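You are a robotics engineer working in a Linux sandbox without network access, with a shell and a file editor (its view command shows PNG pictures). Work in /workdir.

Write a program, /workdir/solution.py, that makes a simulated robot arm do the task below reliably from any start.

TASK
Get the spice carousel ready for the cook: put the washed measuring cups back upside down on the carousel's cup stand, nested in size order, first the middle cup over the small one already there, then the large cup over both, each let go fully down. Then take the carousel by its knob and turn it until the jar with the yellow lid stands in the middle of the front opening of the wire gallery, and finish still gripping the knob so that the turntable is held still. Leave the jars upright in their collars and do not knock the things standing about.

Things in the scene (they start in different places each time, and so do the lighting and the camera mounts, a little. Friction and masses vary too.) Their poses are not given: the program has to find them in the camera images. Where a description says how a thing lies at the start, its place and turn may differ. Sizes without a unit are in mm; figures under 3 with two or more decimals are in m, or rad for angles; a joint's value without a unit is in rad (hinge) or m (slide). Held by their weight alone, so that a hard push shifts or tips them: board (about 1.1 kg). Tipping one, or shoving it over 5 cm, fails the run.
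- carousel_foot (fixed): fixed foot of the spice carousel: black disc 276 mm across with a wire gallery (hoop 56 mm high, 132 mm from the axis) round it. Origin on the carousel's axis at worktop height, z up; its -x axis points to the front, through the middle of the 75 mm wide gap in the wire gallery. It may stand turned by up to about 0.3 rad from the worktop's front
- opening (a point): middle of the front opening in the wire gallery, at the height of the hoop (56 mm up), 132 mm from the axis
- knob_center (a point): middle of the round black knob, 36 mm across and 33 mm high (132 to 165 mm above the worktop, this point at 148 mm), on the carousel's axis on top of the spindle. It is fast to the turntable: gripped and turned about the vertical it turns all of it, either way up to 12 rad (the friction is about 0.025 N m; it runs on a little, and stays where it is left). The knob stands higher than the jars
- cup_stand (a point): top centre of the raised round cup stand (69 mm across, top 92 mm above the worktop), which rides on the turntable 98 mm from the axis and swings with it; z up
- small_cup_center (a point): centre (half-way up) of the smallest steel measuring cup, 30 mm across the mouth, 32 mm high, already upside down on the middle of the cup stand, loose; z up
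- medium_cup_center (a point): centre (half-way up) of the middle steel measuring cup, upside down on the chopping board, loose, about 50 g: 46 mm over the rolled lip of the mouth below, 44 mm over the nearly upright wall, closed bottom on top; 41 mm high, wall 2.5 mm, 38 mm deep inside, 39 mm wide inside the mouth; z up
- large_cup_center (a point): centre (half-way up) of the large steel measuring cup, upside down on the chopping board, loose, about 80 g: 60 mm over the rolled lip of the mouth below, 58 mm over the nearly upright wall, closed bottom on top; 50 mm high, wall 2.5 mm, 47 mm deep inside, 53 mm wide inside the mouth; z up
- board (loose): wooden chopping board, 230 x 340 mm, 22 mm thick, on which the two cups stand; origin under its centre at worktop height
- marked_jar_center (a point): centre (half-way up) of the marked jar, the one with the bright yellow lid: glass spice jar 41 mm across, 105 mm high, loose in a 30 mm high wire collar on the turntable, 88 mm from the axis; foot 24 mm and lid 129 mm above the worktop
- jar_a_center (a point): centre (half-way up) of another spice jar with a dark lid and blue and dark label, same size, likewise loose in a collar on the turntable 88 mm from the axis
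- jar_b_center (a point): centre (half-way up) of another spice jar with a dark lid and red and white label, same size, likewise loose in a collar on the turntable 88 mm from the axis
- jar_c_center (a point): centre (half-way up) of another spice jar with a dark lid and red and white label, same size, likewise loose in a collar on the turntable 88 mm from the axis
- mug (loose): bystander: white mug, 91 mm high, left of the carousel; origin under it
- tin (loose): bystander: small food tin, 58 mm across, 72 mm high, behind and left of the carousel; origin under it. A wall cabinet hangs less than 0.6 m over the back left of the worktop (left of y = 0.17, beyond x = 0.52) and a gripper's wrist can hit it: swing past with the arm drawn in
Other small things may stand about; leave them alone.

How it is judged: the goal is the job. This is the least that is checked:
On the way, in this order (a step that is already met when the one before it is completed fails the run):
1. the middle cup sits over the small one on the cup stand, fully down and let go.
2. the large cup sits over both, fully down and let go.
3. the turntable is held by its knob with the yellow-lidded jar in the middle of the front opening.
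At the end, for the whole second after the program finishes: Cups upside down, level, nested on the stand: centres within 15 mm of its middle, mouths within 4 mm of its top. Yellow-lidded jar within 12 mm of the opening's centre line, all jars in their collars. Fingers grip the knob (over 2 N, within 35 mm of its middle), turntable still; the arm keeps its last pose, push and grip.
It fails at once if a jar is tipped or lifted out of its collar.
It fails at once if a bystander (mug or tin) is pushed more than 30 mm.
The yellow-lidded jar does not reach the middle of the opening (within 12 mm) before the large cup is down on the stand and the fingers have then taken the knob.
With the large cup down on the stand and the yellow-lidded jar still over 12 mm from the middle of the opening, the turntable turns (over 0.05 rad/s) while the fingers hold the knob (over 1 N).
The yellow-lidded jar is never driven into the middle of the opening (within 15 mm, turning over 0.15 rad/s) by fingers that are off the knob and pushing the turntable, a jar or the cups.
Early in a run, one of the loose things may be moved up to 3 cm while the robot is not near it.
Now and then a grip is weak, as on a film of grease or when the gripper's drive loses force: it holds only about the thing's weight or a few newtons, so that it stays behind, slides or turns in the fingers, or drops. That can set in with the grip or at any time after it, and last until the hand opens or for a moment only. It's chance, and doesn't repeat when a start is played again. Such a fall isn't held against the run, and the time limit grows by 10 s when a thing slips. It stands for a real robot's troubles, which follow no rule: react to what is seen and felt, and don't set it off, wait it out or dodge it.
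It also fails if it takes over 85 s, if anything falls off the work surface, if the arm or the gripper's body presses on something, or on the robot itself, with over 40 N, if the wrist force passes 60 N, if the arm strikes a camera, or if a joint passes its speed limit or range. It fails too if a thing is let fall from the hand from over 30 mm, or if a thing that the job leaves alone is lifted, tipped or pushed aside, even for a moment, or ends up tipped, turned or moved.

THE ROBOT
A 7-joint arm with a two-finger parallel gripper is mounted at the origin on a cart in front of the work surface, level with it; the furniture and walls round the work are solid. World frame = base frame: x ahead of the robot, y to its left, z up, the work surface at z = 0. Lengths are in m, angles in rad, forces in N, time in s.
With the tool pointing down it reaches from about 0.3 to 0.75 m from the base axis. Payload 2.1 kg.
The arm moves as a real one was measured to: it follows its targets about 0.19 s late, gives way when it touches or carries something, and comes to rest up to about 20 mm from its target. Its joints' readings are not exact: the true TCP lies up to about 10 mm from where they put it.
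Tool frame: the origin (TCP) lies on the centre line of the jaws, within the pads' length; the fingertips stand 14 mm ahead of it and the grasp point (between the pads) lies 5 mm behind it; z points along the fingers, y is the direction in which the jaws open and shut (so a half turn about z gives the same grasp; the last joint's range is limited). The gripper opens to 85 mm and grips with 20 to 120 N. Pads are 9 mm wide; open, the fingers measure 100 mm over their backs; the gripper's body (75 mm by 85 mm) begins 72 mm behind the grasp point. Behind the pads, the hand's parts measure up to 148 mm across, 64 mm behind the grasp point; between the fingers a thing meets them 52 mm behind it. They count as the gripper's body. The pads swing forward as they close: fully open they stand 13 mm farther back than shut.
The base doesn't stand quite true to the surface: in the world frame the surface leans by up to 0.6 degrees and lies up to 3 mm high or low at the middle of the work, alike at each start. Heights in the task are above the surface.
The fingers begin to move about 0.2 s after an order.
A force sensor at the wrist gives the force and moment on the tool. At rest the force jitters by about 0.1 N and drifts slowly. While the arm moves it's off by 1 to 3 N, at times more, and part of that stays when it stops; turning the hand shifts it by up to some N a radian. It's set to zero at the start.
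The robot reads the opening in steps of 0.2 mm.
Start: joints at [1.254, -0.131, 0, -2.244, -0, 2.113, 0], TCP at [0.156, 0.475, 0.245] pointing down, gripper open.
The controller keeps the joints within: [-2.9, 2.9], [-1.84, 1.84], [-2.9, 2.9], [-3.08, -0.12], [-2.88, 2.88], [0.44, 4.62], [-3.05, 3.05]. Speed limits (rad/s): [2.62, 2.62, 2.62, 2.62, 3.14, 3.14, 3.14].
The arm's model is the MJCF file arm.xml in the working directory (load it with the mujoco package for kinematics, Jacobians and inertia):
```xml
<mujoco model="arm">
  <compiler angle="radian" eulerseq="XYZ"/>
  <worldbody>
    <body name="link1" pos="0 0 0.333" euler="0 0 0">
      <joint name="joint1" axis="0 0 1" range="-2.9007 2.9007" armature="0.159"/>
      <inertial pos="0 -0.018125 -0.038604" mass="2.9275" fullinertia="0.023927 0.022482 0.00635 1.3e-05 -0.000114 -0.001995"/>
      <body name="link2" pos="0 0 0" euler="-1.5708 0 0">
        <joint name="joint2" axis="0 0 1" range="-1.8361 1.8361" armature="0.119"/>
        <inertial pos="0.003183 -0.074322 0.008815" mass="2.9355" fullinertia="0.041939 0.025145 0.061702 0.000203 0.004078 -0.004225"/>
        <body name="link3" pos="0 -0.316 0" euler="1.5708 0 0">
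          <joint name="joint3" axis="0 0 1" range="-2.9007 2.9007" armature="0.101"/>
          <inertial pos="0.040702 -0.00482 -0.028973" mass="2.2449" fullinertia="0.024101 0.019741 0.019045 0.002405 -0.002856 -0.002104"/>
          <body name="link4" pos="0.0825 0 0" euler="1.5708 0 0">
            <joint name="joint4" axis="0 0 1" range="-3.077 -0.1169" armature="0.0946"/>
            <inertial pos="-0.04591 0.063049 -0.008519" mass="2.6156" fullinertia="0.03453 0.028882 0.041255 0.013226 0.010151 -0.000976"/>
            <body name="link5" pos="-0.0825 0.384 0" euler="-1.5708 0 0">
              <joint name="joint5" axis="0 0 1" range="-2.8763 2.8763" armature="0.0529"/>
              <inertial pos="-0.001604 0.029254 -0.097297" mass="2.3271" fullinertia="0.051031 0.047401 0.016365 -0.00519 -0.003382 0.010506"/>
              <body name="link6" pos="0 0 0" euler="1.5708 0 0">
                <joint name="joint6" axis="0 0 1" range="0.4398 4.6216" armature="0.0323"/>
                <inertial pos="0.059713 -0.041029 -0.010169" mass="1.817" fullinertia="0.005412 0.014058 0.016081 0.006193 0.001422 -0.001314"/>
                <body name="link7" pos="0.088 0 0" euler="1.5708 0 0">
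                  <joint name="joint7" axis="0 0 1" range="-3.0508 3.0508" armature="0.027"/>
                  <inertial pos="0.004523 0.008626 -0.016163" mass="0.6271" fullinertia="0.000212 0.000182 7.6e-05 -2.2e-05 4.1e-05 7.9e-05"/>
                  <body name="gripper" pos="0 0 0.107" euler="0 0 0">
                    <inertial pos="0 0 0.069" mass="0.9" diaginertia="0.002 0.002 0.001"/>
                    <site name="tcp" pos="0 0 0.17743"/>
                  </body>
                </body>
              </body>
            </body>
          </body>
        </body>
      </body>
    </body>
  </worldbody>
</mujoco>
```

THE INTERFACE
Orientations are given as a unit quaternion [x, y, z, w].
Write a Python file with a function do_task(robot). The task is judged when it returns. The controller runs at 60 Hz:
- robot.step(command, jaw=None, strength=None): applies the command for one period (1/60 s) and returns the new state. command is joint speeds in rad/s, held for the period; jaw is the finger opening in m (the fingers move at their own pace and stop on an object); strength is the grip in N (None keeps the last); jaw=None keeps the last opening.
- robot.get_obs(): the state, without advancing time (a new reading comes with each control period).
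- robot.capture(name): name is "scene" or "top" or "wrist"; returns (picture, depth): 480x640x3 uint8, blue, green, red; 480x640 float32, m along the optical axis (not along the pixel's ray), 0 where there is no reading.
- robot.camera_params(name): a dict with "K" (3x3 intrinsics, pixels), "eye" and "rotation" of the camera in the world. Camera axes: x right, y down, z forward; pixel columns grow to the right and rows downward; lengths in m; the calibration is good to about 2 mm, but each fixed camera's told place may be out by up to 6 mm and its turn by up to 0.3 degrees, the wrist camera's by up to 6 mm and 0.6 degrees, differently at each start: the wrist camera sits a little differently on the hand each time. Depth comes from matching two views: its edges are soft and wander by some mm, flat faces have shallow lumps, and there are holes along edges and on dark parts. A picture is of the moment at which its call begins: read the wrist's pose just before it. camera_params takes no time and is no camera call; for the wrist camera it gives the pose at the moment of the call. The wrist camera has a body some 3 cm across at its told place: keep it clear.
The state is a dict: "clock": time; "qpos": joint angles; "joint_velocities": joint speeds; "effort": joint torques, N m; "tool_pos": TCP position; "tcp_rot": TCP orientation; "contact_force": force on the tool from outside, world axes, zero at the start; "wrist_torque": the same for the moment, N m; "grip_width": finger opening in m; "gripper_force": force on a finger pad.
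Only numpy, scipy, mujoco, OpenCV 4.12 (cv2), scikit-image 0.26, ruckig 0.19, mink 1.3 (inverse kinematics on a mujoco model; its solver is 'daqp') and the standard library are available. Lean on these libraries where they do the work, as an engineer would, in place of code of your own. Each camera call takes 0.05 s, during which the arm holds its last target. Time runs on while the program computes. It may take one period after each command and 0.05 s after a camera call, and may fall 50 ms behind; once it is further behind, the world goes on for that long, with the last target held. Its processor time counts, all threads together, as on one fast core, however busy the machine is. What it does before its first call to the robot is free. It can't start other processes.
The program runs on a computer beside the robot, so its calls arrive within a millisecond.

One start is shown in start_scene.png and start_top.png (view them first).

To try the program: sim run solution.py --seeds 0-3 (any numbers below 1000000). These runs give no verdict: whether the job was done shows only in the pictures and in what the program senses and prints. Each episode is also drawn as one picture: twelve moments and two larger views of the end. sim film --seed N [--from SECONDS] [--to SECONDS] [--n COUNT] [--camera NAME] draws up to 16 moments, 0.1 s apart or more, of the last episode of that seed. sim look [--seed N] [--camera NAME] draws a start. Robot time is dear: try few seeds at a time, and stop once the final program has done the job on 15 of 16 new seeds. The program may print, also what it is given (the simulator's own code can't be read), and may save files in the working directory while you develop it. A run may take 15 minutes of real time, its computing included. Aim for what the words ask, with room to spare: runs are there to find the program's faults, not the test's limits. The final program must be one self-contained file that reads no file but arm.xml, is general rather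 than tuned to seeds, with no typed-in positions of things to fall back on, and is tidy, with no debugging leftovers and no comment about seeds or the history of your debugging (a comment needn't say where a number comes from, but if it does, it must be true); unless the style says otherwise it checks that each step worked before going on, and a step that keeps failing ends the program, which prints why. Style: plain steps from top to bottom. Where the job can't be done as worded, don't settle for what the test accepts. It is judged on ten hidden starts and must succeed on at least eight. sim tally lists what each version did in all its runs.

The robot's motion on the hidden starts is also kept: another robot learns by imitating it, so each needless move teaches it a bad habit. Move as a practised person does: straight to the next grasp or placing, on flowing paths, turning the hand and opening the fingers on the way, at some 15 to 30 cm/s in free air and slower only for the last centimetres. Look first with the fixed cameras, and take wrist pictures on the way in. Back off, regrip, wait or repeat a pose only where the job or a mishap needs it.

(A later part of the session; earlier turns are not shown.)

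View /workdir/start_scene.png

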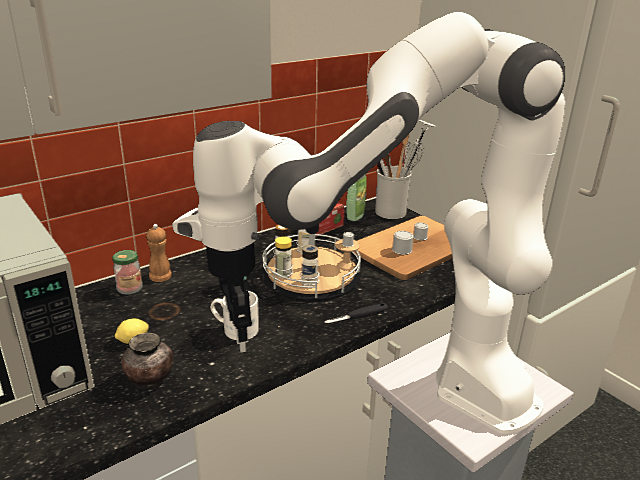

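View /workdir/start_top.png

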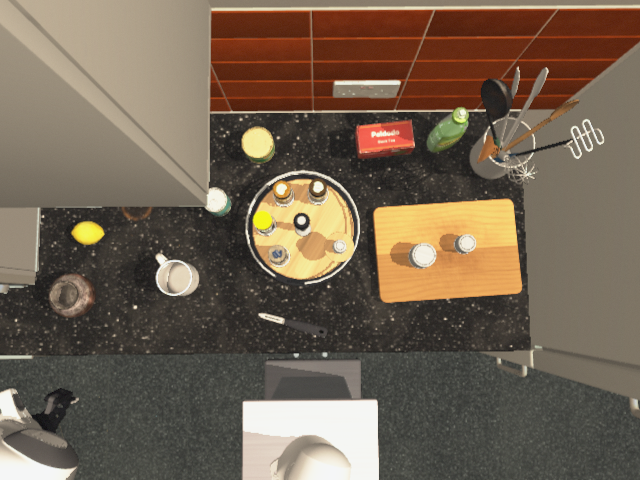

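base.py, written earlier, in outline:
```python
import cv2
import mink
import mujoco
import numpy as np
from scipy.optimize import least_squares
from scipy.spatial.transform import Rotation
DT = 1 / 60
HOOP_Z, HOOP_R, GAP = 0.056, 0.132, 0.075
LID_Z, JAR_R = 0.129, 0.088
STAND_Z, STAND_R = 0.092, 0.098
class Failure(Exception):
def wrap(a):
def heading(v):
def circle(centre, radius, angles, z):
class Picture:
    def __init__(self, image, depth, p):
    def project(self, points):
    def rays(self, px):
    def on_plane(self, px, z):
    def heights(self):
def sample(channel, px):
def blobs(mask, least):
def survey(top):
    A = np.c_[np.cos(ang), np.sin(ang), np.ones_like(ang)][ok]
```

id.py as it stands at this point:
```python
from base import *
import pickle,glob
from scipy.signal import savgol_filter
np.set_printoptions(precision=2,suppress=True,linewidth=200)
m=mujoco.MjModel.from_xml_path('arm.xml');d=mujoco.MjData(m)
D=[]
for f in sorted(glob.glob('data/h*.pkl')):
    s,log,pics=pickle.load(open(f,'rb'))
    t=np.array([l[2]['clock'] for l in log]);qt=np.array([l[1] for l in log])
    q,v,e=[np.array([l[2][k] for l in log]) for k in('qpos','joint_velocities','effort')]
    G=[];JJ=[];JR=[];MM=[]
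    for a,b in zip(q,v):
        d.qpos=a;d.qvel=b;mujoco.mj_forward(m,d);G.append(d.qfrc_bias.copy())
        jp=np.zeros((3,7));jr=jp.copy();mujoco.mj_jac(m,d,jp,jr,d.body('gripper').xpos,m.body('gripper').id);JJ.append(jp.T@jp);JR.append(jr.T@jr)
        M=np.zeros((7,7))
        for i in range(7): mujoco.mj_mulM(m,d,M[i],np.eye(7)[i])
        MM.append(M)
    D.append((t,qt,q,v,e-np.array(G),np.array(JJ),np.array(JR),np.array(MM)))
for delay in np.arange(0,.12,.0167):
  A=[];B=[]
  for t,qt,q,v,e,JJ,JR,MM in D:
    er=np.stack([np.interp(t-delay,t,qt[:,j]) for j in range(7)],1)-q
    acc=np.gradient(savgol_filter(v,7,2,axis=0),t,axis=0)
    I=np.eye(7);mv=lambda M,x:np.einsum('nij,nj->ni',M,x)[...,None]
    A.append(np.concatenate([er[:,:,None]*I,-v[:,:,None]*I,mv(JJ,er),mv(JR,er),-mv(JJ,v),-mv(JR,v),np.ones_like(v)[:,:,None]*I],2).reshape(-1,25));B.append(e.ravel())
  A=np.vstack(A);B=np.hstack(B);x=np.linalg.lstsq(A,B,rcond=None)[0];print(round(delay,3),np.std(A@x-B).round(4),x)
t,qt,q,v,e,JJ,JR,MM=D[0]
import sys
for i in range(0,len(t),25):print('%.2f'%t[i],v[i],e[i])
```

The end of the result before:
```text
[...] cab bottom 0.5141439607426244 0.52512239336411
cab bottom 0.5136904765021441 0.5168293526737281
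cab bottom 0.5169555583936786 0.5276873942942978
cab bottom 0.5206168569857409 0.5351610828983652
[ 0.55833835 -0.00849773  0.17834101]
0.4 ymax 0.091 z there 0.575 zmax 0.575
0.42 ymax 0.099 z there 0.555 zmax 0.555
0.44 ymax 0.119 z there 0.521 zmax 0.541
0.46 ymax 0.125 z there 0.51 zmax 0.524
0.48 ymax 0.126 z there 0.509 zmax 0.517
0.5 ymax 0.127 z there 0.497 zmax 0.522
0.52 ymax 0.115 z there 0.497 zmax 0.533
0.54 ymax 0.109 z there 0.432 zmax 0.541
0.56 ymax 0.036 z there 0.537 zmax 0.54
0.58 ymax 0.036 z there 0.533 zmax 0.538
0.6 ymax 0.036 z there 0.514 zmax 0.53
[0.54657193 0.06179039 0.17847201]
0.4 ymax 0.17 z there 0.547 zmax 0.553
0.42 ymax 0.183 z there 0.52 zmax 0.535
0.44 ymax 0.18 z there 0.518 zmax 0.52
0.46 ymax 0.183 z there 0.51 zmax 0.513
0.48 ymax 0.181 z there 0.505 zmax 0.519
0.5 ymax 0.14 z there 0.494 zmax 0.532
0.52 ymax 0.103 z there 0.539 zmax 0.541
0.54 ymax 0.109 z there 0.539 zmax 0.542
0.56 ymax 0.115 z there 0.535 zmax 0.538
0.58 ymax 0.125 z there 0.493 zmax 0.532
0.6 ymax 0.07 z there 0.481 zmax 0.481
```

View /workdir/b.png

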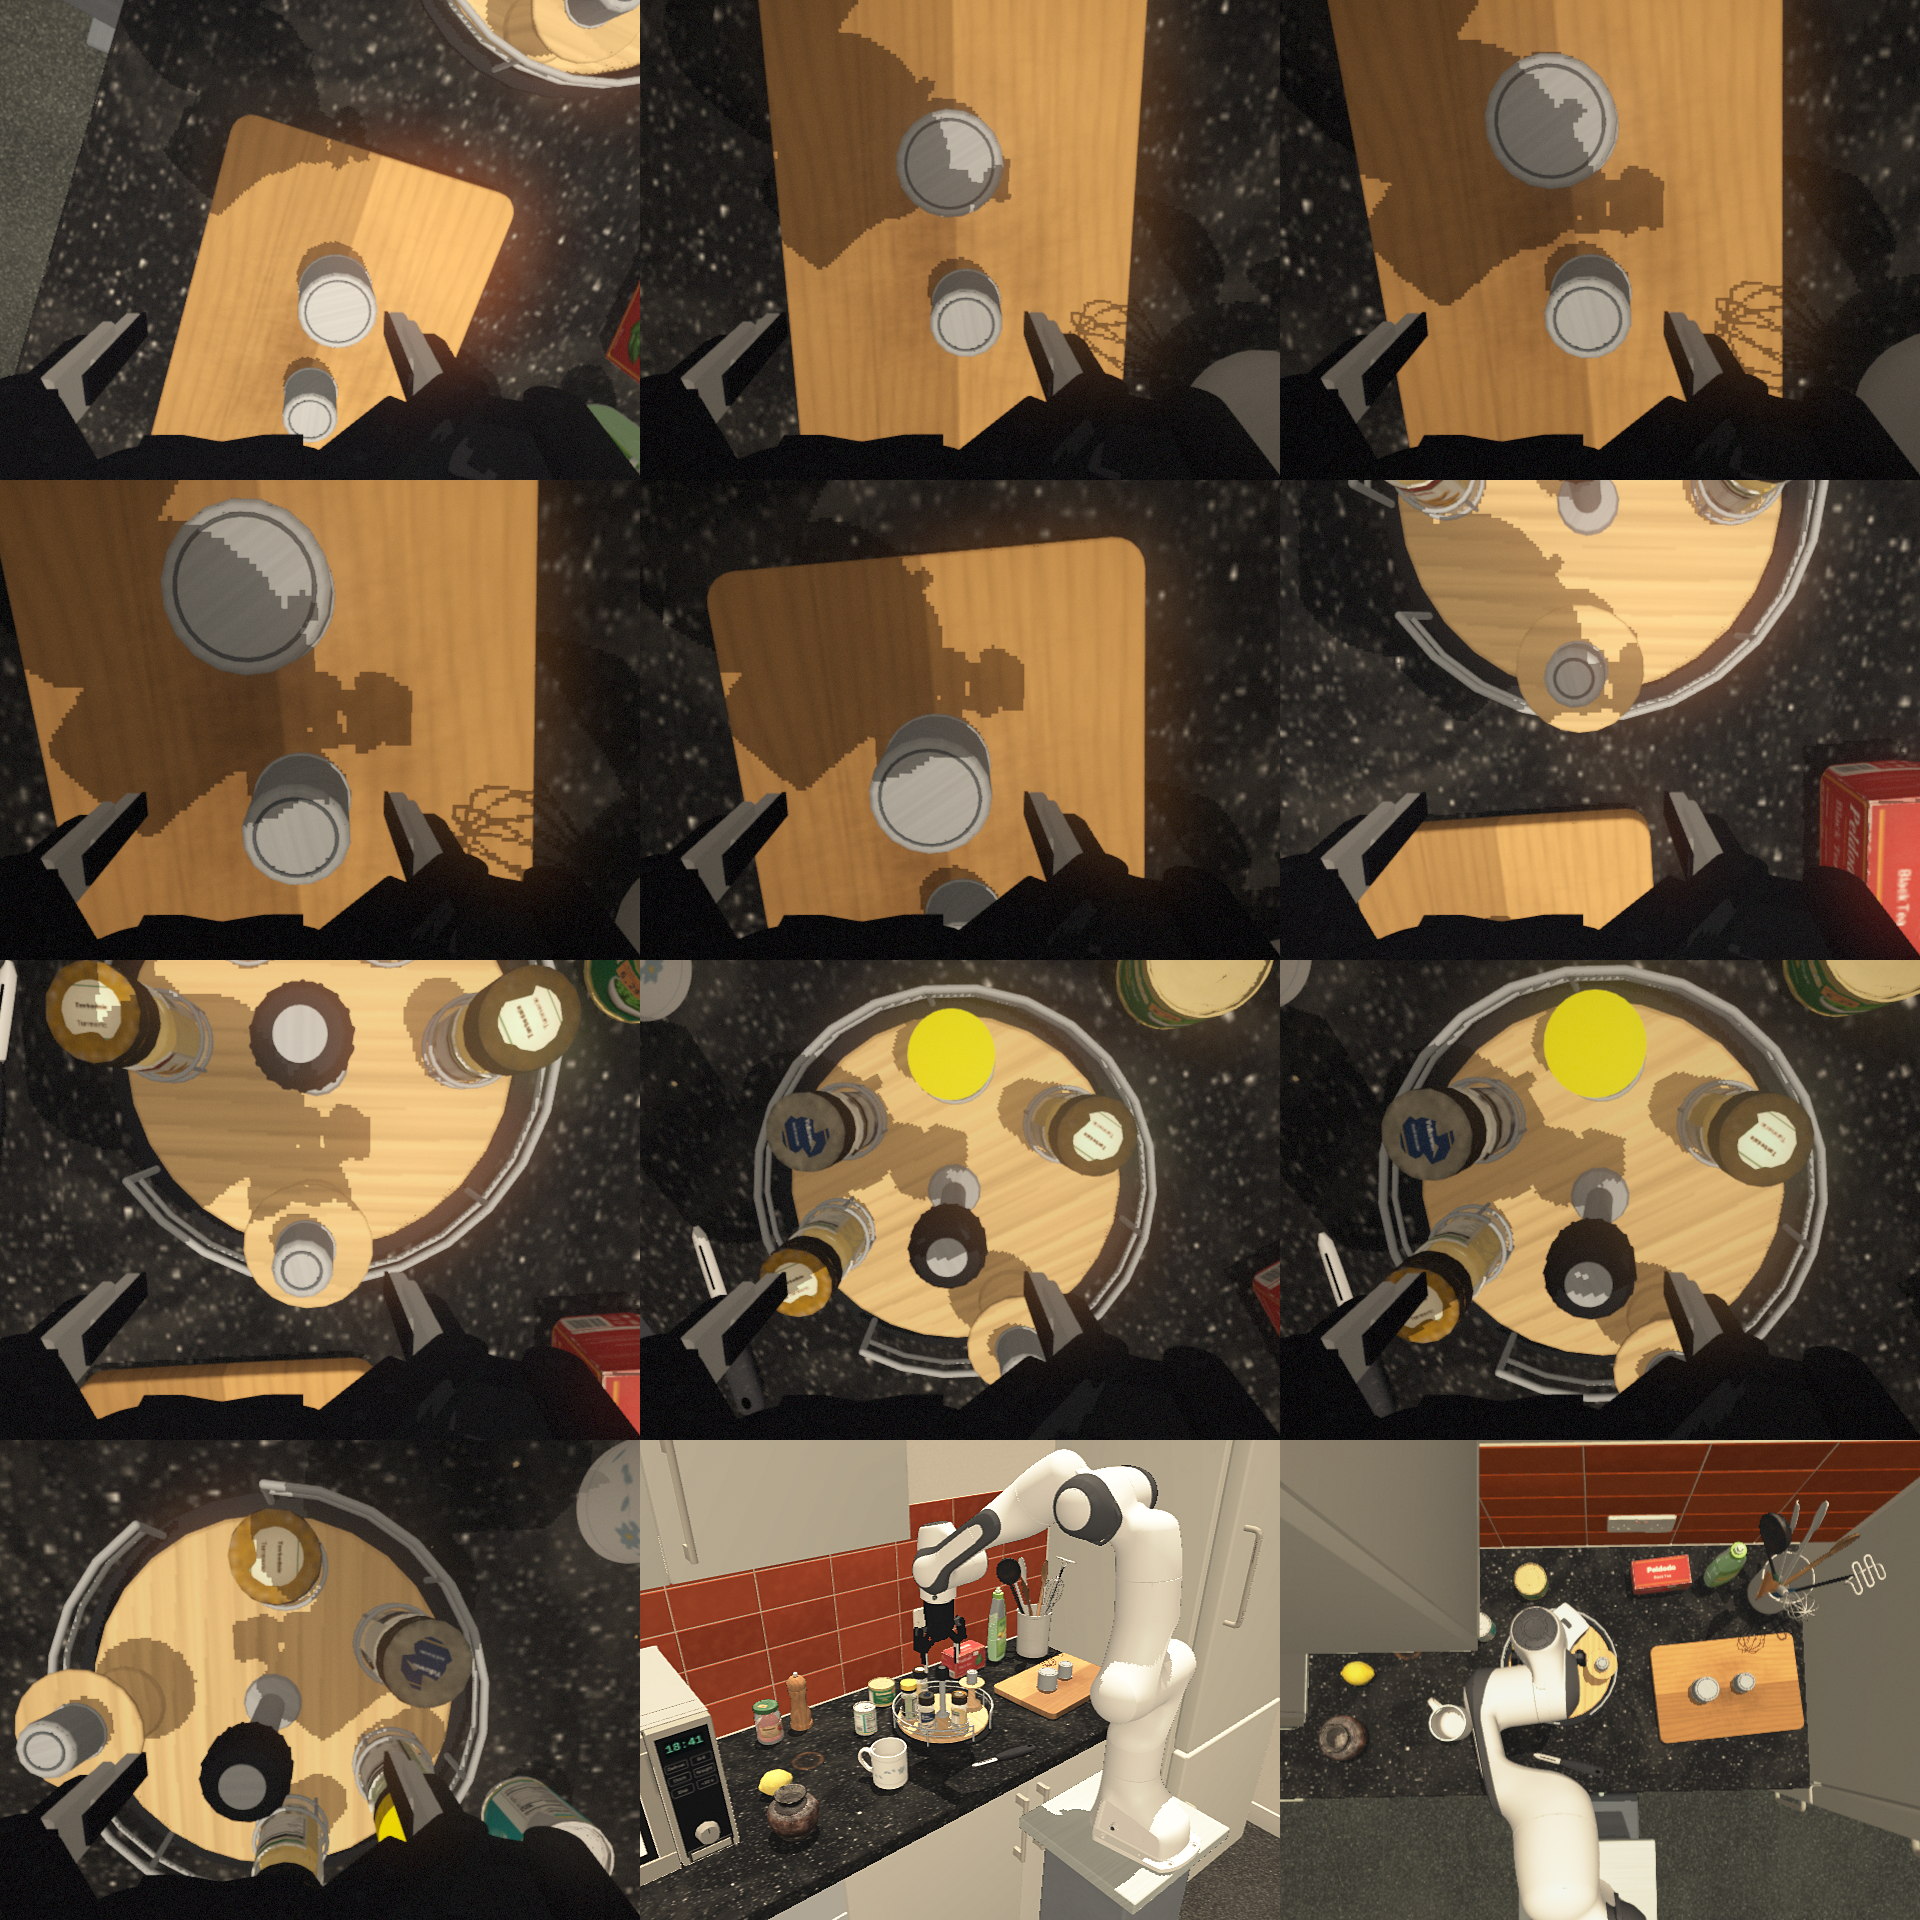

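```bash
cd /workdir; cat >> id.py <<'E'
print('friction')
for t,qt,q,v,e,JJ,JR,MM in D:
  acc=np.gradient(savgol_filter(v,7,2,axis=0),t,axis=0); r=e-np.einsum('nij,nj->ni',MM,acc)
  for j in range(7):
    k=abs(v[:,j])>.02
    if k.sum()<20: print(j,'-',r[:,j].min(),r[:,j].max());continue
    A=np.c_[np.ones(k.sum()),np.sign(v[k,j]),v[k,j]];x=np.linalg.lstsq(A,r[k,j],rcond=None)[0];print(j,k.sum(),x,np.std(A@x-r[k,j]).round(2))
E
python id.py | sed -n '/friction/,$p'
cat > fake.py <<'E'
import numpy as np,mujoco,collections
from scipy.spatial.transform import Rotation
class Fake:
    def __init__(s,fs=1,delay=.05,seed=0):
        s.m=m=mujoco.MjModel.from_xml_path('arm.xml');m.opt.timestep=1/600;m.opt.gravity[:]=0;m.opt.noslip_iterations=3
        m.dof_frictionloss[:]=np.array([.8,1.05,.5,.85,.25,.6,.38])*fs
        s.d=mujoco.MjData(m);s.qt=np.array([1.254,-.131,0,-2.244,0,2.113,0]);s.d.qpos=s.qt;s.buf=collections.deque([s.qt.copy()]*round(delay*600));mujoco.mj_forward(m,s.d)
        s.bias=np.array([0,-2.1,0,1.7,0,.45,0]);s.cmds=[]
    def step(s,cmd,jaw=None,strength=None):
        s.qt=s.qt+cmd/60;m,d=s.m,s.d;s.cmds.append(cmd)
        J=np.zeros((6,7));mujoco.mj_jac(m,d,J[:3],J[3:],d.body('gripper').xpos,m.body('gripper').id)
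        K=np.diag([48,30,45,26,35,25,10.5])+J.T@np.diag([390]*3+[14]*3)@J;D=np.diag([6.5,7.4,5,6.3,3,2.6,1.4])+J.T@np.diag([36]*3+[1.9]*3)@J
        for _ in range(10):
            s.buf.append(s.qt);d.qfrc_applied=K@(s.buf.popleft()-d.qpos)-D@d.qvel-s.bias;mujoco.mj_step(m,d)
        return s.get_obs()
    def get_obs(s):
        d=s.d;return dict(clock=d.time,qpos=d.qpos.copy(),joint_velocities=d.qvel.copy(),tool_pos=d.site('tcp').xpos.copy(),tcp_rot=Rotation.from_matrix(d.site('tcp').xmat.reshape(3,3)).as_quat(),contact_force=np.zeros(3),grip_width=.085,gripper_force=0)
if __name__=='__main__':
    import pickle
    s_,log,pics=pickle.load(open('data/h-80.pkl','rb'))
    for dl in(.035,.05,.065):
        f=Fake(delay=dl);E=[]
        for ref,q,o in log:
            while f.d.time<o['clock']-1.5/60: f.step(np.zeros(7))
            E.append(f.step((q-f.qt)*60)['qpos']-o['qpos'])
        print(dl,(np.sqrt(np.mean(np.square(E),0))*1e3).round(1))
E
python fake.py
```

```text
friction
0 405 [0.04 0.83 0.15] 0.24
1 458 [-2.38  1.1  -0.41] 0.35
2 26 [ -0.04   1.39 -32.78] 0.08
3 436 [1.69 0.8  0.03] 0.16
4 - -0.3489867389154266 0.33203810991256705
5 385 [ 0.44  0.61 -0.05] 0.05
6 534 [0.   0.36 0.06] 0.05
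0 398 [0.05 0.81 0.19] 0.27
1 409 [-2.43  1.13 -0.33] 0.37
2 35 [-0.11  0.65 -0.1 ] 0.07
3 356 [1.71 0.83 0.14] 0.15
4 - -0.39583414930833116 0.3229301284894782
5 304 [ 0.43  0.63 -0.11] 0.05
6 587 [0.   0.37 0.05] 0.05
0.035 [10.   7.   2.   5.1  1.1  3.6 10.4]
0.05 [5.7 4.9 1.9 3.5 1.1 2.3 6.1]
0.065 [2.  3.6 1.9 2.5 1.1 1.1 2.1]
```

```bash
cd /workdir; sed -i 's/delay=.05,/delay=.068,/; s/\[.8,1.05,.5,.85,.25,.6,.38\]/[.83,1.1,.65,.82,.35,.61,.37]/; s/0,-2.1,0,1.7/0,-2.4,0,1.7/' fake.py
cat > tune.py <<'E'
from base import *
from fake import Fake
import collections,itertools
np.set_printoptions(precision=1,suppress=True,linewidth=200)
KQ=np.diag([48,30,45,26,35,25,10.5]);KX=np.diag([390]*3+[14]*3);DQ=np.diag([6.5,7.4,5,6.3,3,2.6,1.4]);DX=np.diag([36]*3+[1.9]*3)
FR=np.array([.83,1.1,.65,.82,.35,.61,.37]);SAG=np.array([0,-2.4,0,1.7,0,.45,0])
class Arm:
    def __init__(s,robot,P):
        s.robot=robot;s.P=P;s.m=model=mujoco.MjModel.from_xml_path("arm.xml")
        s.config=mink.Configuration(model);s.task=mink.FrameTask("tcp","site",1.0,0.5);s.posture=mink.PostureTask(model,np.array([0,0,.02,0,0,0,0])+1e-4);s.limits=[mink.ConfigurationLimit(model)]
        s.obs=robot.get_obs();q0=s.obs['qpos'];s.sent=np.array([1.254,-.131,0,-2.244,0,2.113,0])
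        s.config.update(q0);s.posture.set_target(q0)
        T=s.config.get_transform_frame_to_world("tcp","site");s.base=np.r_[T.translation(),heading(T.rotation().as_matrix()[:,0])]
        s.goal=s.base.copy();s.strokes=[];s.t=0;s.hist=collections.deque([q0]*5,5);s.I=SAG*1.;s.v=np.zeros(7);s.log=[];s.rh=collections.deque([s.base]*5,5);s.fr=np.zeros(7);s.off=np.zeros(7)
    def go(s,goal,T):
        goal=np.array(goal,float);s.strokes.append((s.t,T,goal-s.goal));s.goal=goal
    def step(s):
        s.t+=DT;ref=s.base.copy();ki,lam,v0,ff,kp,al=s.P
        for t0,T,d in s.strokes:
            u=min(1,(s.t-t0)/T);ref+=d*u**3*(10-15*u+6*u*u)
        s.task.set_target(mink.SE3.from_rotation_and_translation(mink.SO3.from_matrix(down(ref[3])),ref[:3]))
        v=mink.solve_ik(s.config,[s.task,s.posture],DT,"daqp",1e-6,limits=s.limits);s.config.integrate_inplace(v,DT)
        q=s.config.q;e=s.hist[1]-s.obs['qpos'];s.hist.append(q);s.rh.append(ref)
        d=s.config.data;J=np.zeros((6,7));mujoco.mj_jacBody(s.m,d,J[:3],J[3:],s.m.body('gripper').id)
        K=KQ+J.T@KX@J;D=DQ+J.T@DX@J
        mujoco.mj_forward(s.m,d);Ma=np.zeros(7);mujoco.mj_mulM(s.m,d,Ma,(v-s.v)/DT);s.v=v
        s.I+=ki*DT*K@np.clip(e,-.005,.005)
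        off=np.linalg.solve(K,D@v+Ma+ff*FR*np.tanh((v+lam*e)/v0)+s.I)+kp*e
        s.off+=al*(off-s.off)
        cmd=np.clip((q+s.off-s.sent)/DT,-2.4,2.4);s.sent=s.sent+cmd*DT
        s.obs=s.robot.step(cmd);s.log.append(np.r_[s.t,s.obs['tool_pos']-s.rh[1][:3],(Rotation.from_quat(s.obs['tcp_rot'])*Rotation.from_matrix(down(s.rh[1][3])).inv()).as_rotvec()])
    def run(s,T):
        for _ in range(round(T/DT)):s.step()
    def snap(s):
        for _ in range(4):s.obs=s.robot.step(np.zeros(7))
def trial(P,fs,show=False):
    f=Fake(fs)
    for _ in range(20):f.step(np.zeros(7))
    a=Arm(f,P);Y=-1.57;W=[]
    def win(T): n=len(a.log);a.run(T);W.append(np.abs(np.array(a.log[n:])[:,1:3]).max()*1e3)
    a.go([.45,-.27,.245,Y],3.6);a.run(2.2);a.go([.45,-.27,.12,Y],1.6);a.run(1.1);a.snap();a.go([.456,-.265,.12,Y],.5);a.run(.2);a.go([.456,-.265,.045,Y],.9);a.run(.6);win(.8)
    a.go([.456,-.265,.17,Y],1);a.run(.5);a.go([.52,-.13,.17,Y],1.2);a.run(1);a.snap();a.go([.525,-.09,.17,Y],.7);a.run(.7);a.go([.525,-.09,.115,Y],1.2);win(1.2);win(1.5)
    L=np.array(a.log);c=np.array(f.cmds)
    if show:print(L[::8]*1e3)
    return np.r_[W,np.abs(L[:,1:4]).max()*1e3,np.abs(L[-90:,3]).max()*1e3,np.abs(L[-150:,4:6]).max()*1e3,np.abs(np.diff(c,axis=0)).mean()*1e3,np.abs(c[-40:]).max()*1e3]
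if __name__=='__main__':
  for P in itertools.product([1.5,3],[2,5],[.01,.025],[.9],[0,.4],[.5]):
    print(P,*[trial(P,fs) for fs in(.7,1,1.3)])
E
python tune.py
```

```text
(1.5, 2, 0.01, 0.9, 0, 0.5) [ 1.7  3.2  0.3  8.4  1.2  3.1 19.9  2.5] [ 0.6  2.9  0.5  7.7  1.   1.1 18.3  3. ] [ 2.2  3.3  2.9  7.3  1.7 13.9 17.2  7.2]
(1.5, 2, 0.01, 0.9, 0.4, 0.5) [ 1.7  3.6  0.3  8.2  0.8  2.6 20.3  3.3] [ 0.8  3.1  0.1  7.8  0.3  1.2 18.5  1.5] [ 1.2  2.9  1.2  6.1  0.3  7.3 17.6  3.7]
(1.5, 2, 0.025, 0.9, 0, 0.5) [ 1.4  3.1  0.7  8.5  1.1  3.3 17.   4.5] [ 0.3  2.8  0.8  7.7  0.4  1.9 16.2  2.7] [ 2.6  3.5  2.9  7.5  1.5 15.2 15.3  7.4]
(1.5, 2, 0.025, 0.9, 0.4, 0.5) [ 1.3  3.7  0.4  8.2  0.4  2.1 17.3  2.6] [ 0.5  3.   0.3  7.9  0.2  3.2 16.5  4.7] [ 1.6  3.1  1.5  6.1  0.1  9.2 15.7  7.5]
(1.5, 5, 0.01, 0.9, 0, 0.5) [ 1.8  3.2  0.7  8.5  1.1  2.5 22.3  4.1] [ 0.5  2.9  0.2  7.7  1.   1.5 19.1  3.9] [ 2.2  2.9  2.5  7.3  1.6 12.4 17.9  4. ]
(1.5, 5, 0.01, 0.9, 0.4, 0.5) [ 1.8  3.5  0.3  8.2  0.7  2.4 22.7  1.5] [ 0.5  3.2  0.2  7.8  0.3  1.1 19.1  2.6] [ 1.2  2.9  0.9  6.1  0.3  6.9 18.3  2.7]
(1.5, 5, 0.025, 0.9, 0, 0.5) [ 1.3  3.1  0.7  8.5  0.8  2.8 18.4  2.7] [ 0.7  2.9  0.6  7.7  0.5  1.8 16.9  3.3] [ 2.5  3.3  2.5  7.4  1.4 14.  16.   7.1]
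(1.5, 5, 0.025, 0.9, 0.4, 0.5) [ 1.3  3.4  0.6  8.3  0.4  3.7 18.7  2.9] [ 0.9  3.1  0.1  7.9  0.1  2.5 17.2  3.5] [ 1.4  2.9  1.2  6.1  0.3  8.  16.4  4.4]
(3, 2, 0.01, 0.9, 0, 0.5) [ 1.4  3.7  0.4  8.2  0.6  3.1 20.   3.8] [ 1.3  3.3  0.7  9.5  1.3  3.7 18.7  6.9] [ 0.6  4.3  2.3  8.   2.5 14.9 17.8 14.6]
(3, 2, 0.01, 0.9, 0.4, 0.5) [ 2.   4.2  0.4  8.4  0.5  1.9 20.6  5. ] [ 0.8  3.8  0.4  8.1  0.3  0.8 18.8  4.8] [ 0.9  3.3  0.3  7.9  0.2  7.3 18.   8.7]
(3, 2, 0.025, 0.9, 0, 0.5) [ 1.2  3.5  0.8  8.1  0.5  4.8 17.1  5.9] [ 1.2  3.2  0.8  9.5  1.3  6.5 16.3  6.4] [ 0.9  5.6  4.2  9.6  3.1 21.4 15.7  9.6]
(3, 2, 0.025, 0.9, 0.4, 0.5) [ 1.4  3.9  0.5  8.4  0.2  1.8 17.5  4.9] [ 0.9  3.6  0.6  8.1  0.2  1.7 16.6  7.5] [ 0.8  4.2  1.5  7.9  0.2 10.8 15.9  9.3]
(3, 5, 0.01, 0.9, 0, 0.5) [ 1.6  3.3  0.2  8.3  0.9  2.3 22.5 10.9] [ 0.9  3.3  0.8  9.5  1.3  1.9 19.7  9.6] [ 0.6  3.8  1.7  7.8  2.3 13.  18.6 12.8]
(3, 5, 0.01, 0.9, 0.4, 0.5) [ 2.1  3.9  0.5  8.4  0.4  1.9 23.1 10.7] [ 0.6  4.1  0.4  8.1  0.3  1.5 20.   4.1] [ 1.1  3.4  0.1  7.9  0.1  6.3 18.8  7.8]
(3, 5, 0.025, 0.9, 0, 0.5) [ 0.9  3.8  0.6  8.3  0.2  4.6 18.4  5.2] [ 1.   3.3  0.9  9.5  0.7  1.9 17.1  6.8] [ 1.   4.7  2.4  8.7  2.4 16.9 16.4  7.1]
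(3, 5, 0.025, 0.9, 0.4, 0.5) [ 1.4  4.   0.6  8.4  0.2  5.  18.9  3.9] [ 1.1  3.6  0.5  8.1  0.2  1.9 17.4  5.3] [ 1.2  3.4  0.3  7.9  0.1  8.2 16.8  7.3]
```

```bash
cd /workdir; python -c "
from tune import *
trial((1.5,5,.02,.9,.4,.5),1,True)"
```

```text
[[  16.7   -0.    -0.    -0.1   -9.8    3.2    0. ]
 [ 150.     0.1    0.5   -0.3   -8.4    2.8    0.6]
 [ 283.3   -0.3    2.1   -0.4   -2.5    0.8    4.5]
 [ 416.7   -0.8    1.5   -0.2   -1.5    0.5    5.2]
 [ 550.    -0.6    1.1    0.3   -1.5    0.6    5.6]
 [ 683.3   -0.3    1.5    0.6   -0.2    0.1    6.4]
 [ 816.7   -0.5    1.7    0.3   -0.7    0.3    7.2]
 [ 950.    -0.5    2.2    0.1    0.2   -0.1    7.6]
 [1083.3   -0.2    2.8    0.1    2.8   -1.5    7.6]
 [1216.7   -0.3    2.6    0.1    2.6   -1.7    7.3]
 [1350.    -0.6    2.3    0.2    2.5   -1.9    6.8]
 [1483.3   -1.     2.1    0.3    2.7   -2.2    6.3]
 [1616.7   -1.5    1.8    0.3    2.7   -2.7    5.8]
 [1750.    -1.9    1.4    0.2    2.3   -3.3    5.2]
 [1883.3   -2.8    0.7    0.     1.4   -2.7    4.5]
 [2016.7   -3.5    0.3    0.4    0.9   -2.9    3.7]
 [2150.    -2.8    0.4    0.9    0.1   -4.1    3.1]
 [2283.3   -2.     0.7    0.9   -0.8   -3.2    2.6]
 [2416.7   -1.3    0.8    1.2   -0.9   -2.3    1.5]
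 [2550.    -0.9    0.5    2.    -1.    -2.1   -0.1]
 [2683.3   -0.7    0.     2.4   -1.    -1.9   -1.7]
 [2816.7   -0.6   -0.4    2.1   -0.8   -1.3   -3.2]
 [2950.    -0.6   -0.7    1.4   -0.4   -0.7   -4.3]
 [3083.3   -0.5   -0.9    0.7   -0.1   -0.1   -5.1]
 [3216.7   -0.4   -1.    -0.     0.1    0.1   -5.4]
 [3350.     0.3   -2.8   -7.3    0.4    0.6  -12.3]
 [3483.3   -0.8   -1.2   -2.8    1.1    1.6   -4.9]
 [3616.7   -1.    -1.2    1.6   -0.7   -1.3   -2.7]
 [3750.    -0.2   -0.2    3.9   -1.1   -2.1   -1.1]
 [3883.3    0.5   -0.     3.6   -0.7   -1.4   -0. ]
 [4016.7   -0.2    0.3    0.9    0.3    0.2   -0.1]
 [4150.    -0.4    0.4   -1.9    1.     1.4   -0.2]
 [4283.3   -0.2    0.2   -3.3    0.8    1.    -0.3]
 [4416.7   -0.1    0.1   -2.6    0.5    0.6   -0.4]
 [4550.     0.7   -0.4   -0.8   -1.1   -2.3   -0.5]
 [4683.3    0.8   -0.5   -0.2   -1.5   -3.    -0.5]
 [4816.7    0.6   -0.4   -0.3   -1.1   -2.3   -0.6]
 [4950.     0.6   -0.4   -0.3   -1.1   -2.2   -0.6]
 [5083.3    0.2   -0.2   -2.    -0.3   -0.9   -0.7]
 [5216.7   -0.4    0.1   -4.8    0.8    1.1   -0.7]
 [5350.    -0.6    0.2   -4.5    0.6    0.9   -0.7]
 [5483.3   -0.1   -0.2   -1.3   -0.4   -0.8   -0.7]
 [5616.7   -0.8   -1.8    1.9   -1.2   -2.1    0.1]
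 [5750.    -1.8   -2.9    3.1   -0.9   -1.7   -0.3]
 [5883.3   -1.7   -2.2    2.1   -0.2   -0.5    0.1]
 [6016.7   -1.8   -0.6    0.4    0.9    2.1    0.5]
 [6150.    -1.6    0.6   -0.6    1.1    2.9    0.4]
 [6283.3   -0.1    0.9   -0.2   -0.    -0.2   -0. ]
 [6416.7    3.2    5.8    0.2   -0.6   -2.5   -0.5]
 [6550.     1.     0.7    0.1   -0.5   -2.1   -1.3]
 [6683.3    0.4   -4.1    0.    -0.4   -1.8   -2.2]
 [6816.7    0.5   -2.8   -0.5    0.    -0.2   -1. ]
 [6950.     0.7    1.8   -0.5    0.2    0.7    0.8]
 [7083.3    1.     3.5   -0.2    0.1    0.4    1.1]
 [7216.7    0.6    1.3   -0.1    0.1    0.4   -2.3]
 [7350.    -0.1   -0.2    1.2    0.2    1.2   -4. ]
 [7483.3   -0.8   -0.     2.5    0.2    1.    -4.1]
 [7616.7   -1.1    0.     2.     0.2    0.9   -4. ]
 [7750.    -1.1    0.     0.7    0.3    1.6   -3.6]
 [7883.3   -0.8    0.    -0.3    0.3    1.8   -3.4]
 [8016.7   -0.4   -0.    -0.7    0.3    1.5   -3.2]
 [8150.    -0.1   -0.1   -0.6    0.2    1.1   -2.9]
 [8283.3    0.1   -0.1   -0.1    0.1    0.8   -2.8]
 [8416.7    0.1   -0.1   -0.     0.1    0.8   -2.6]
 [8550.     0.1   -0.    -0.     0.1    0.8   -2.4]
 [8683.3    0.1   -0.    -0.     0.1    0.8   -2.3]
 [8816.7    0.1   -0.    -0.     0.1    0.9   -2.1]
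 [8950.     0.1    0.    -0.     0.1    0.9   -2. ]
 [9083.3    0.1    0.    -0.     0.1    0.9   -1.8]
 [9216.7    0.1    0.    -0.     0.1    0.9   -1.7]
 [9350.     0.1    0.1   -0.     0.1    0.9   -1.6]
 [9483.3    0.1    0.1   -0.     0.1    0.9   -1.5]
 [9616.7    0.1    0.1   -0.1    0.1    0.9   -1.5]
 [9750.     0.1    0.1   -0.1    0.1    0.9   -1.3]]
```

```bash
cd /workdir; cat > v7.py <<'E'
from base import *
import pickle,glob
s,log,pics=pickle.load(open('data/h629.pkl','rb'))
ims=[pics[4][1],pickle.load(open('data/p0_924.pkl','rb'))['wrist'][0]]
rows=[]
for im,(a,b) in zip(ims,[(55,370),(70,385)]):
    r=[]
    for x in(a,b):
        c=cv2.resize((255*(im[300:405,x:x+105]/255.)**.6).astype('u1'),None,fx=8,fy=8,interpolation=cv2.INTER_CUBIC)
        for i in range(0,105,10):
            cv2.putText(c,str(x+i),(i*8,12),0,.4,(0,255,0));cv2.putText(c,str(300+i),(0,i*8+4),0,.4,(0,255,0))
            for j in range(0,105,10):cv2.circle(c,(i*8+4,j*8+4),1,(0,0,255))
        r.append(c)
    rows.append(np.hstack(r))
cv2.imwrite('a.png',np.vstack(rows))
E
python v7.py
```

View /workdir/a.png

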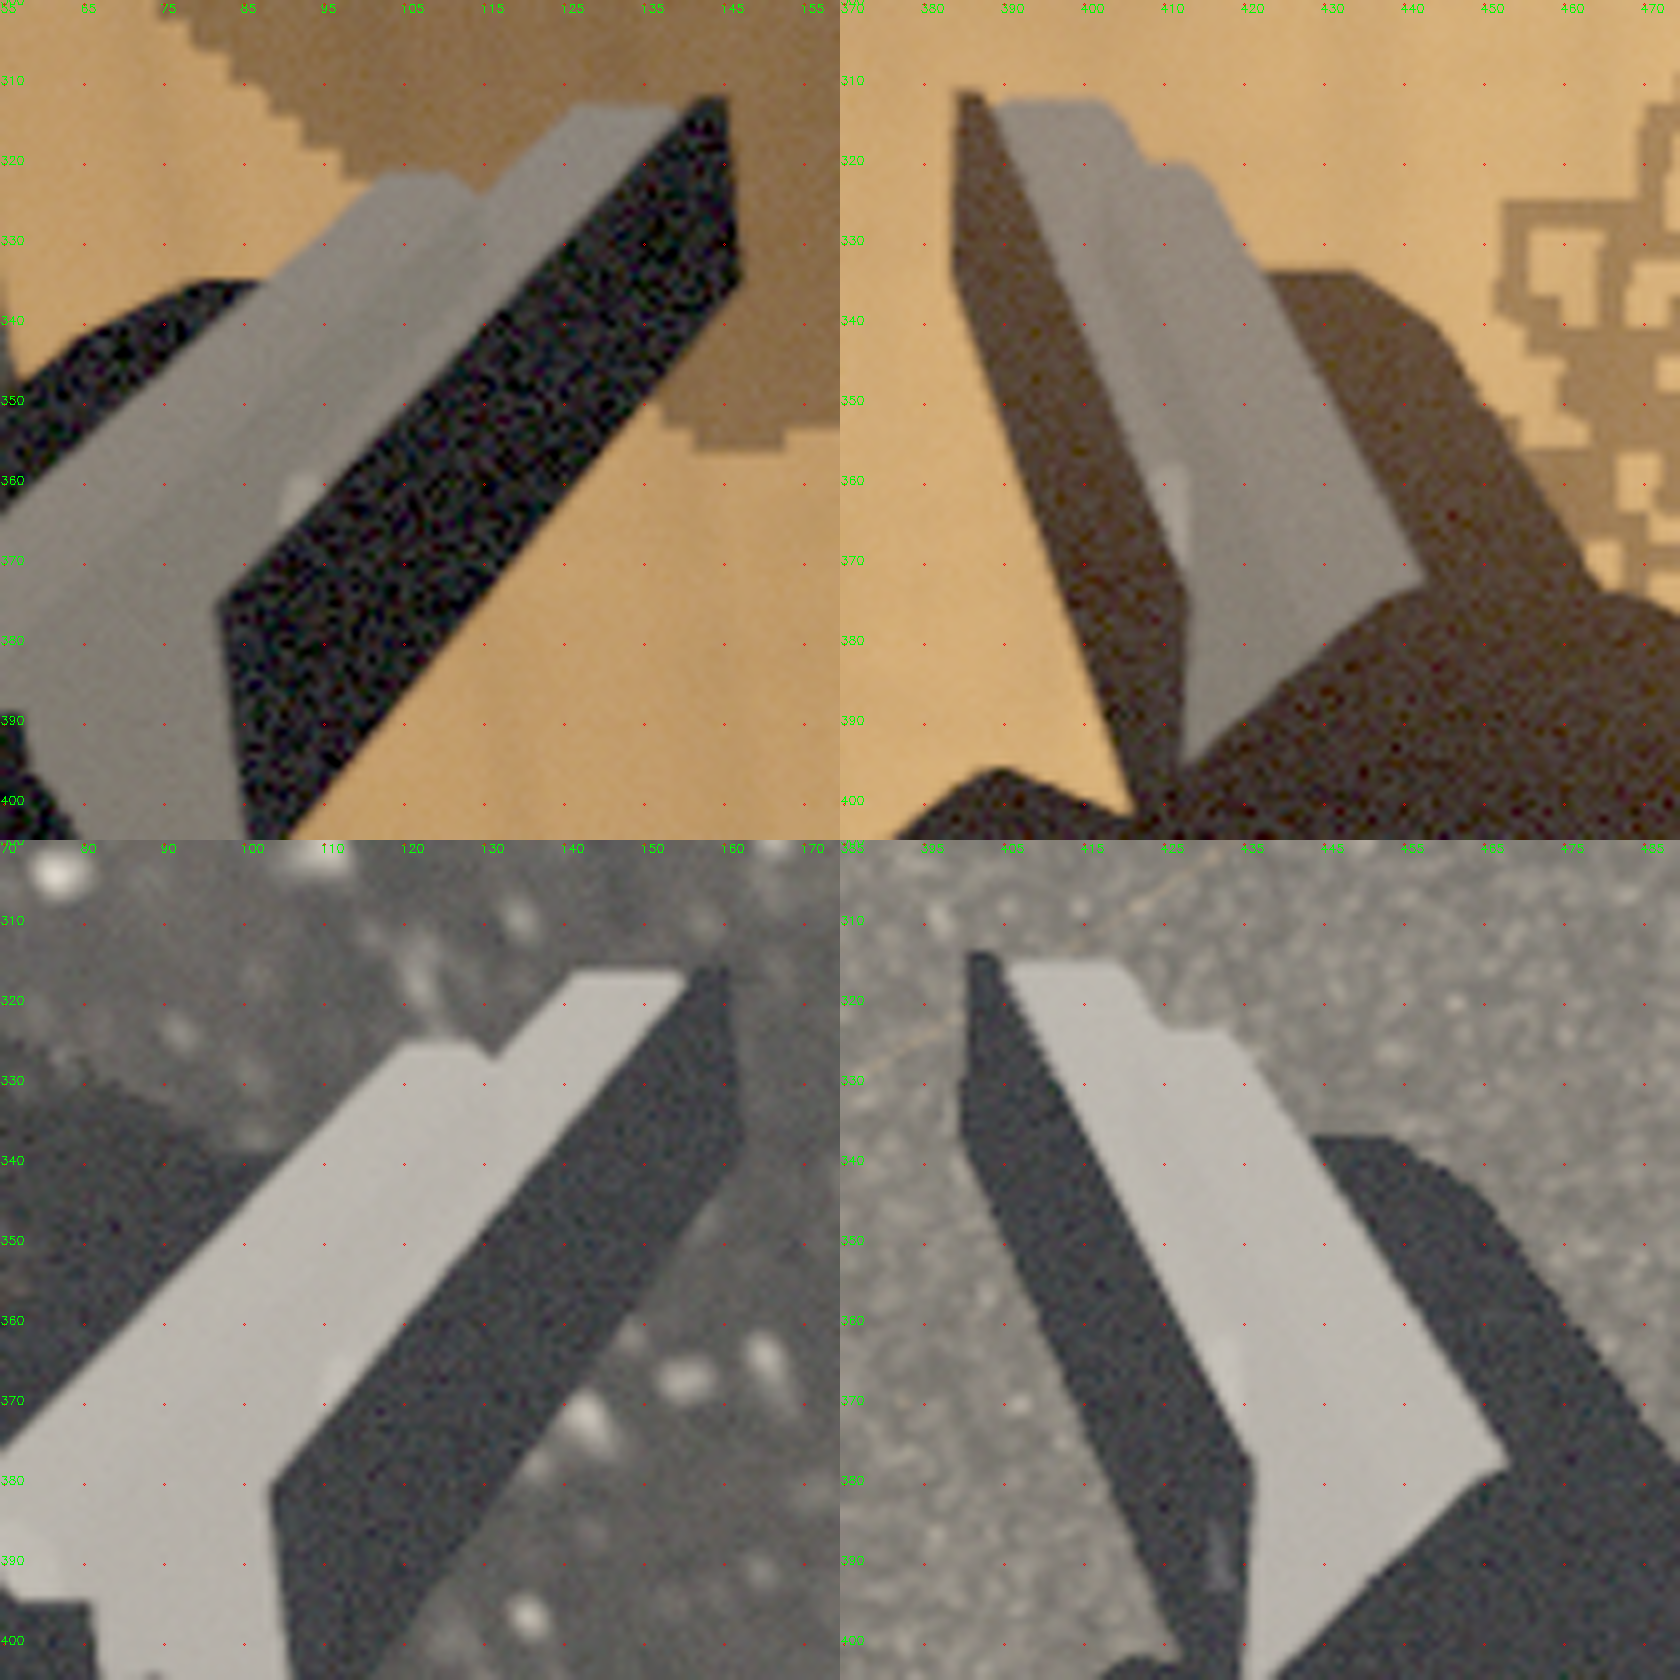

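```bash
cd /workdir; cat > v8.py <<'E'
from base import *
import pickle,glob
np.set_printoptions(precision=2,suppress=True,linewidth=200)
s,log,pics=pickle.load(open('data/h629.pkl','rb'))
def toolpic(im,dp,p,o):
    P=Picture(im,dp,p);Rt=Rotation.from_quat(o['tcp_rot']).as_matrix();P.eye=Rt.T@(P.eye-o['tool_pos']);P.R=Rt.T@P.R;return P
P=toolpic(*pics[4][1:]);e0=P.eye.copy()
X=np.array([[-4.5,42.67,1],[4.5,42.67,1],[-4.5,-42.67,1],[4.5,-42.67,1]])/1e3
U=np.array([(145.4,311.4),(147.3,335.3),(384.0,310.7),(383.3,334.7)])
r=least_squares(lambda d:(P.project(X-d)-U).ravel(),np.zeros(3),x_scale=1e-3);print(r.x*1e3,r.fun);P.eye=e0+r.x
for u in[(139,312.5),(81.5,375),(126,312.5),(388.7,312),(413.3,374),(402.5,312),(103,321),(413,320),(442.5,372)]:
    ray=P.rays(np.array(u,float));print(u,(P.eye+ray*(-.0045-P.eye[0])/ray[0])*1e3)
E
python v8.py
```

```text
[-1.99 -4.64  1.25] [-0.14  0.04  0.08 -0.54  0.1   0.58 -0.04 -0.08]
(139, 312.5) [-4.5  44.54  0.  ]
(81.5, 375) [ -4.5   43.85 -43.45]
(126, 312.5) [-4.5  49.17  0.01]
(388.7, 312) [ -4.5  -44.21   0.32]
(413.3, 374) [ -4.5  -44.12 -43.02]
(402.5, 312) [ -4.5  -49.12   0.32]
(103, 321) [-4.5  54.   -7.56]
(413, 320) [ -4.5  -51.39  -6.86]
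(442.5, 372) [ -4.5  -52.15 -41.98]
```

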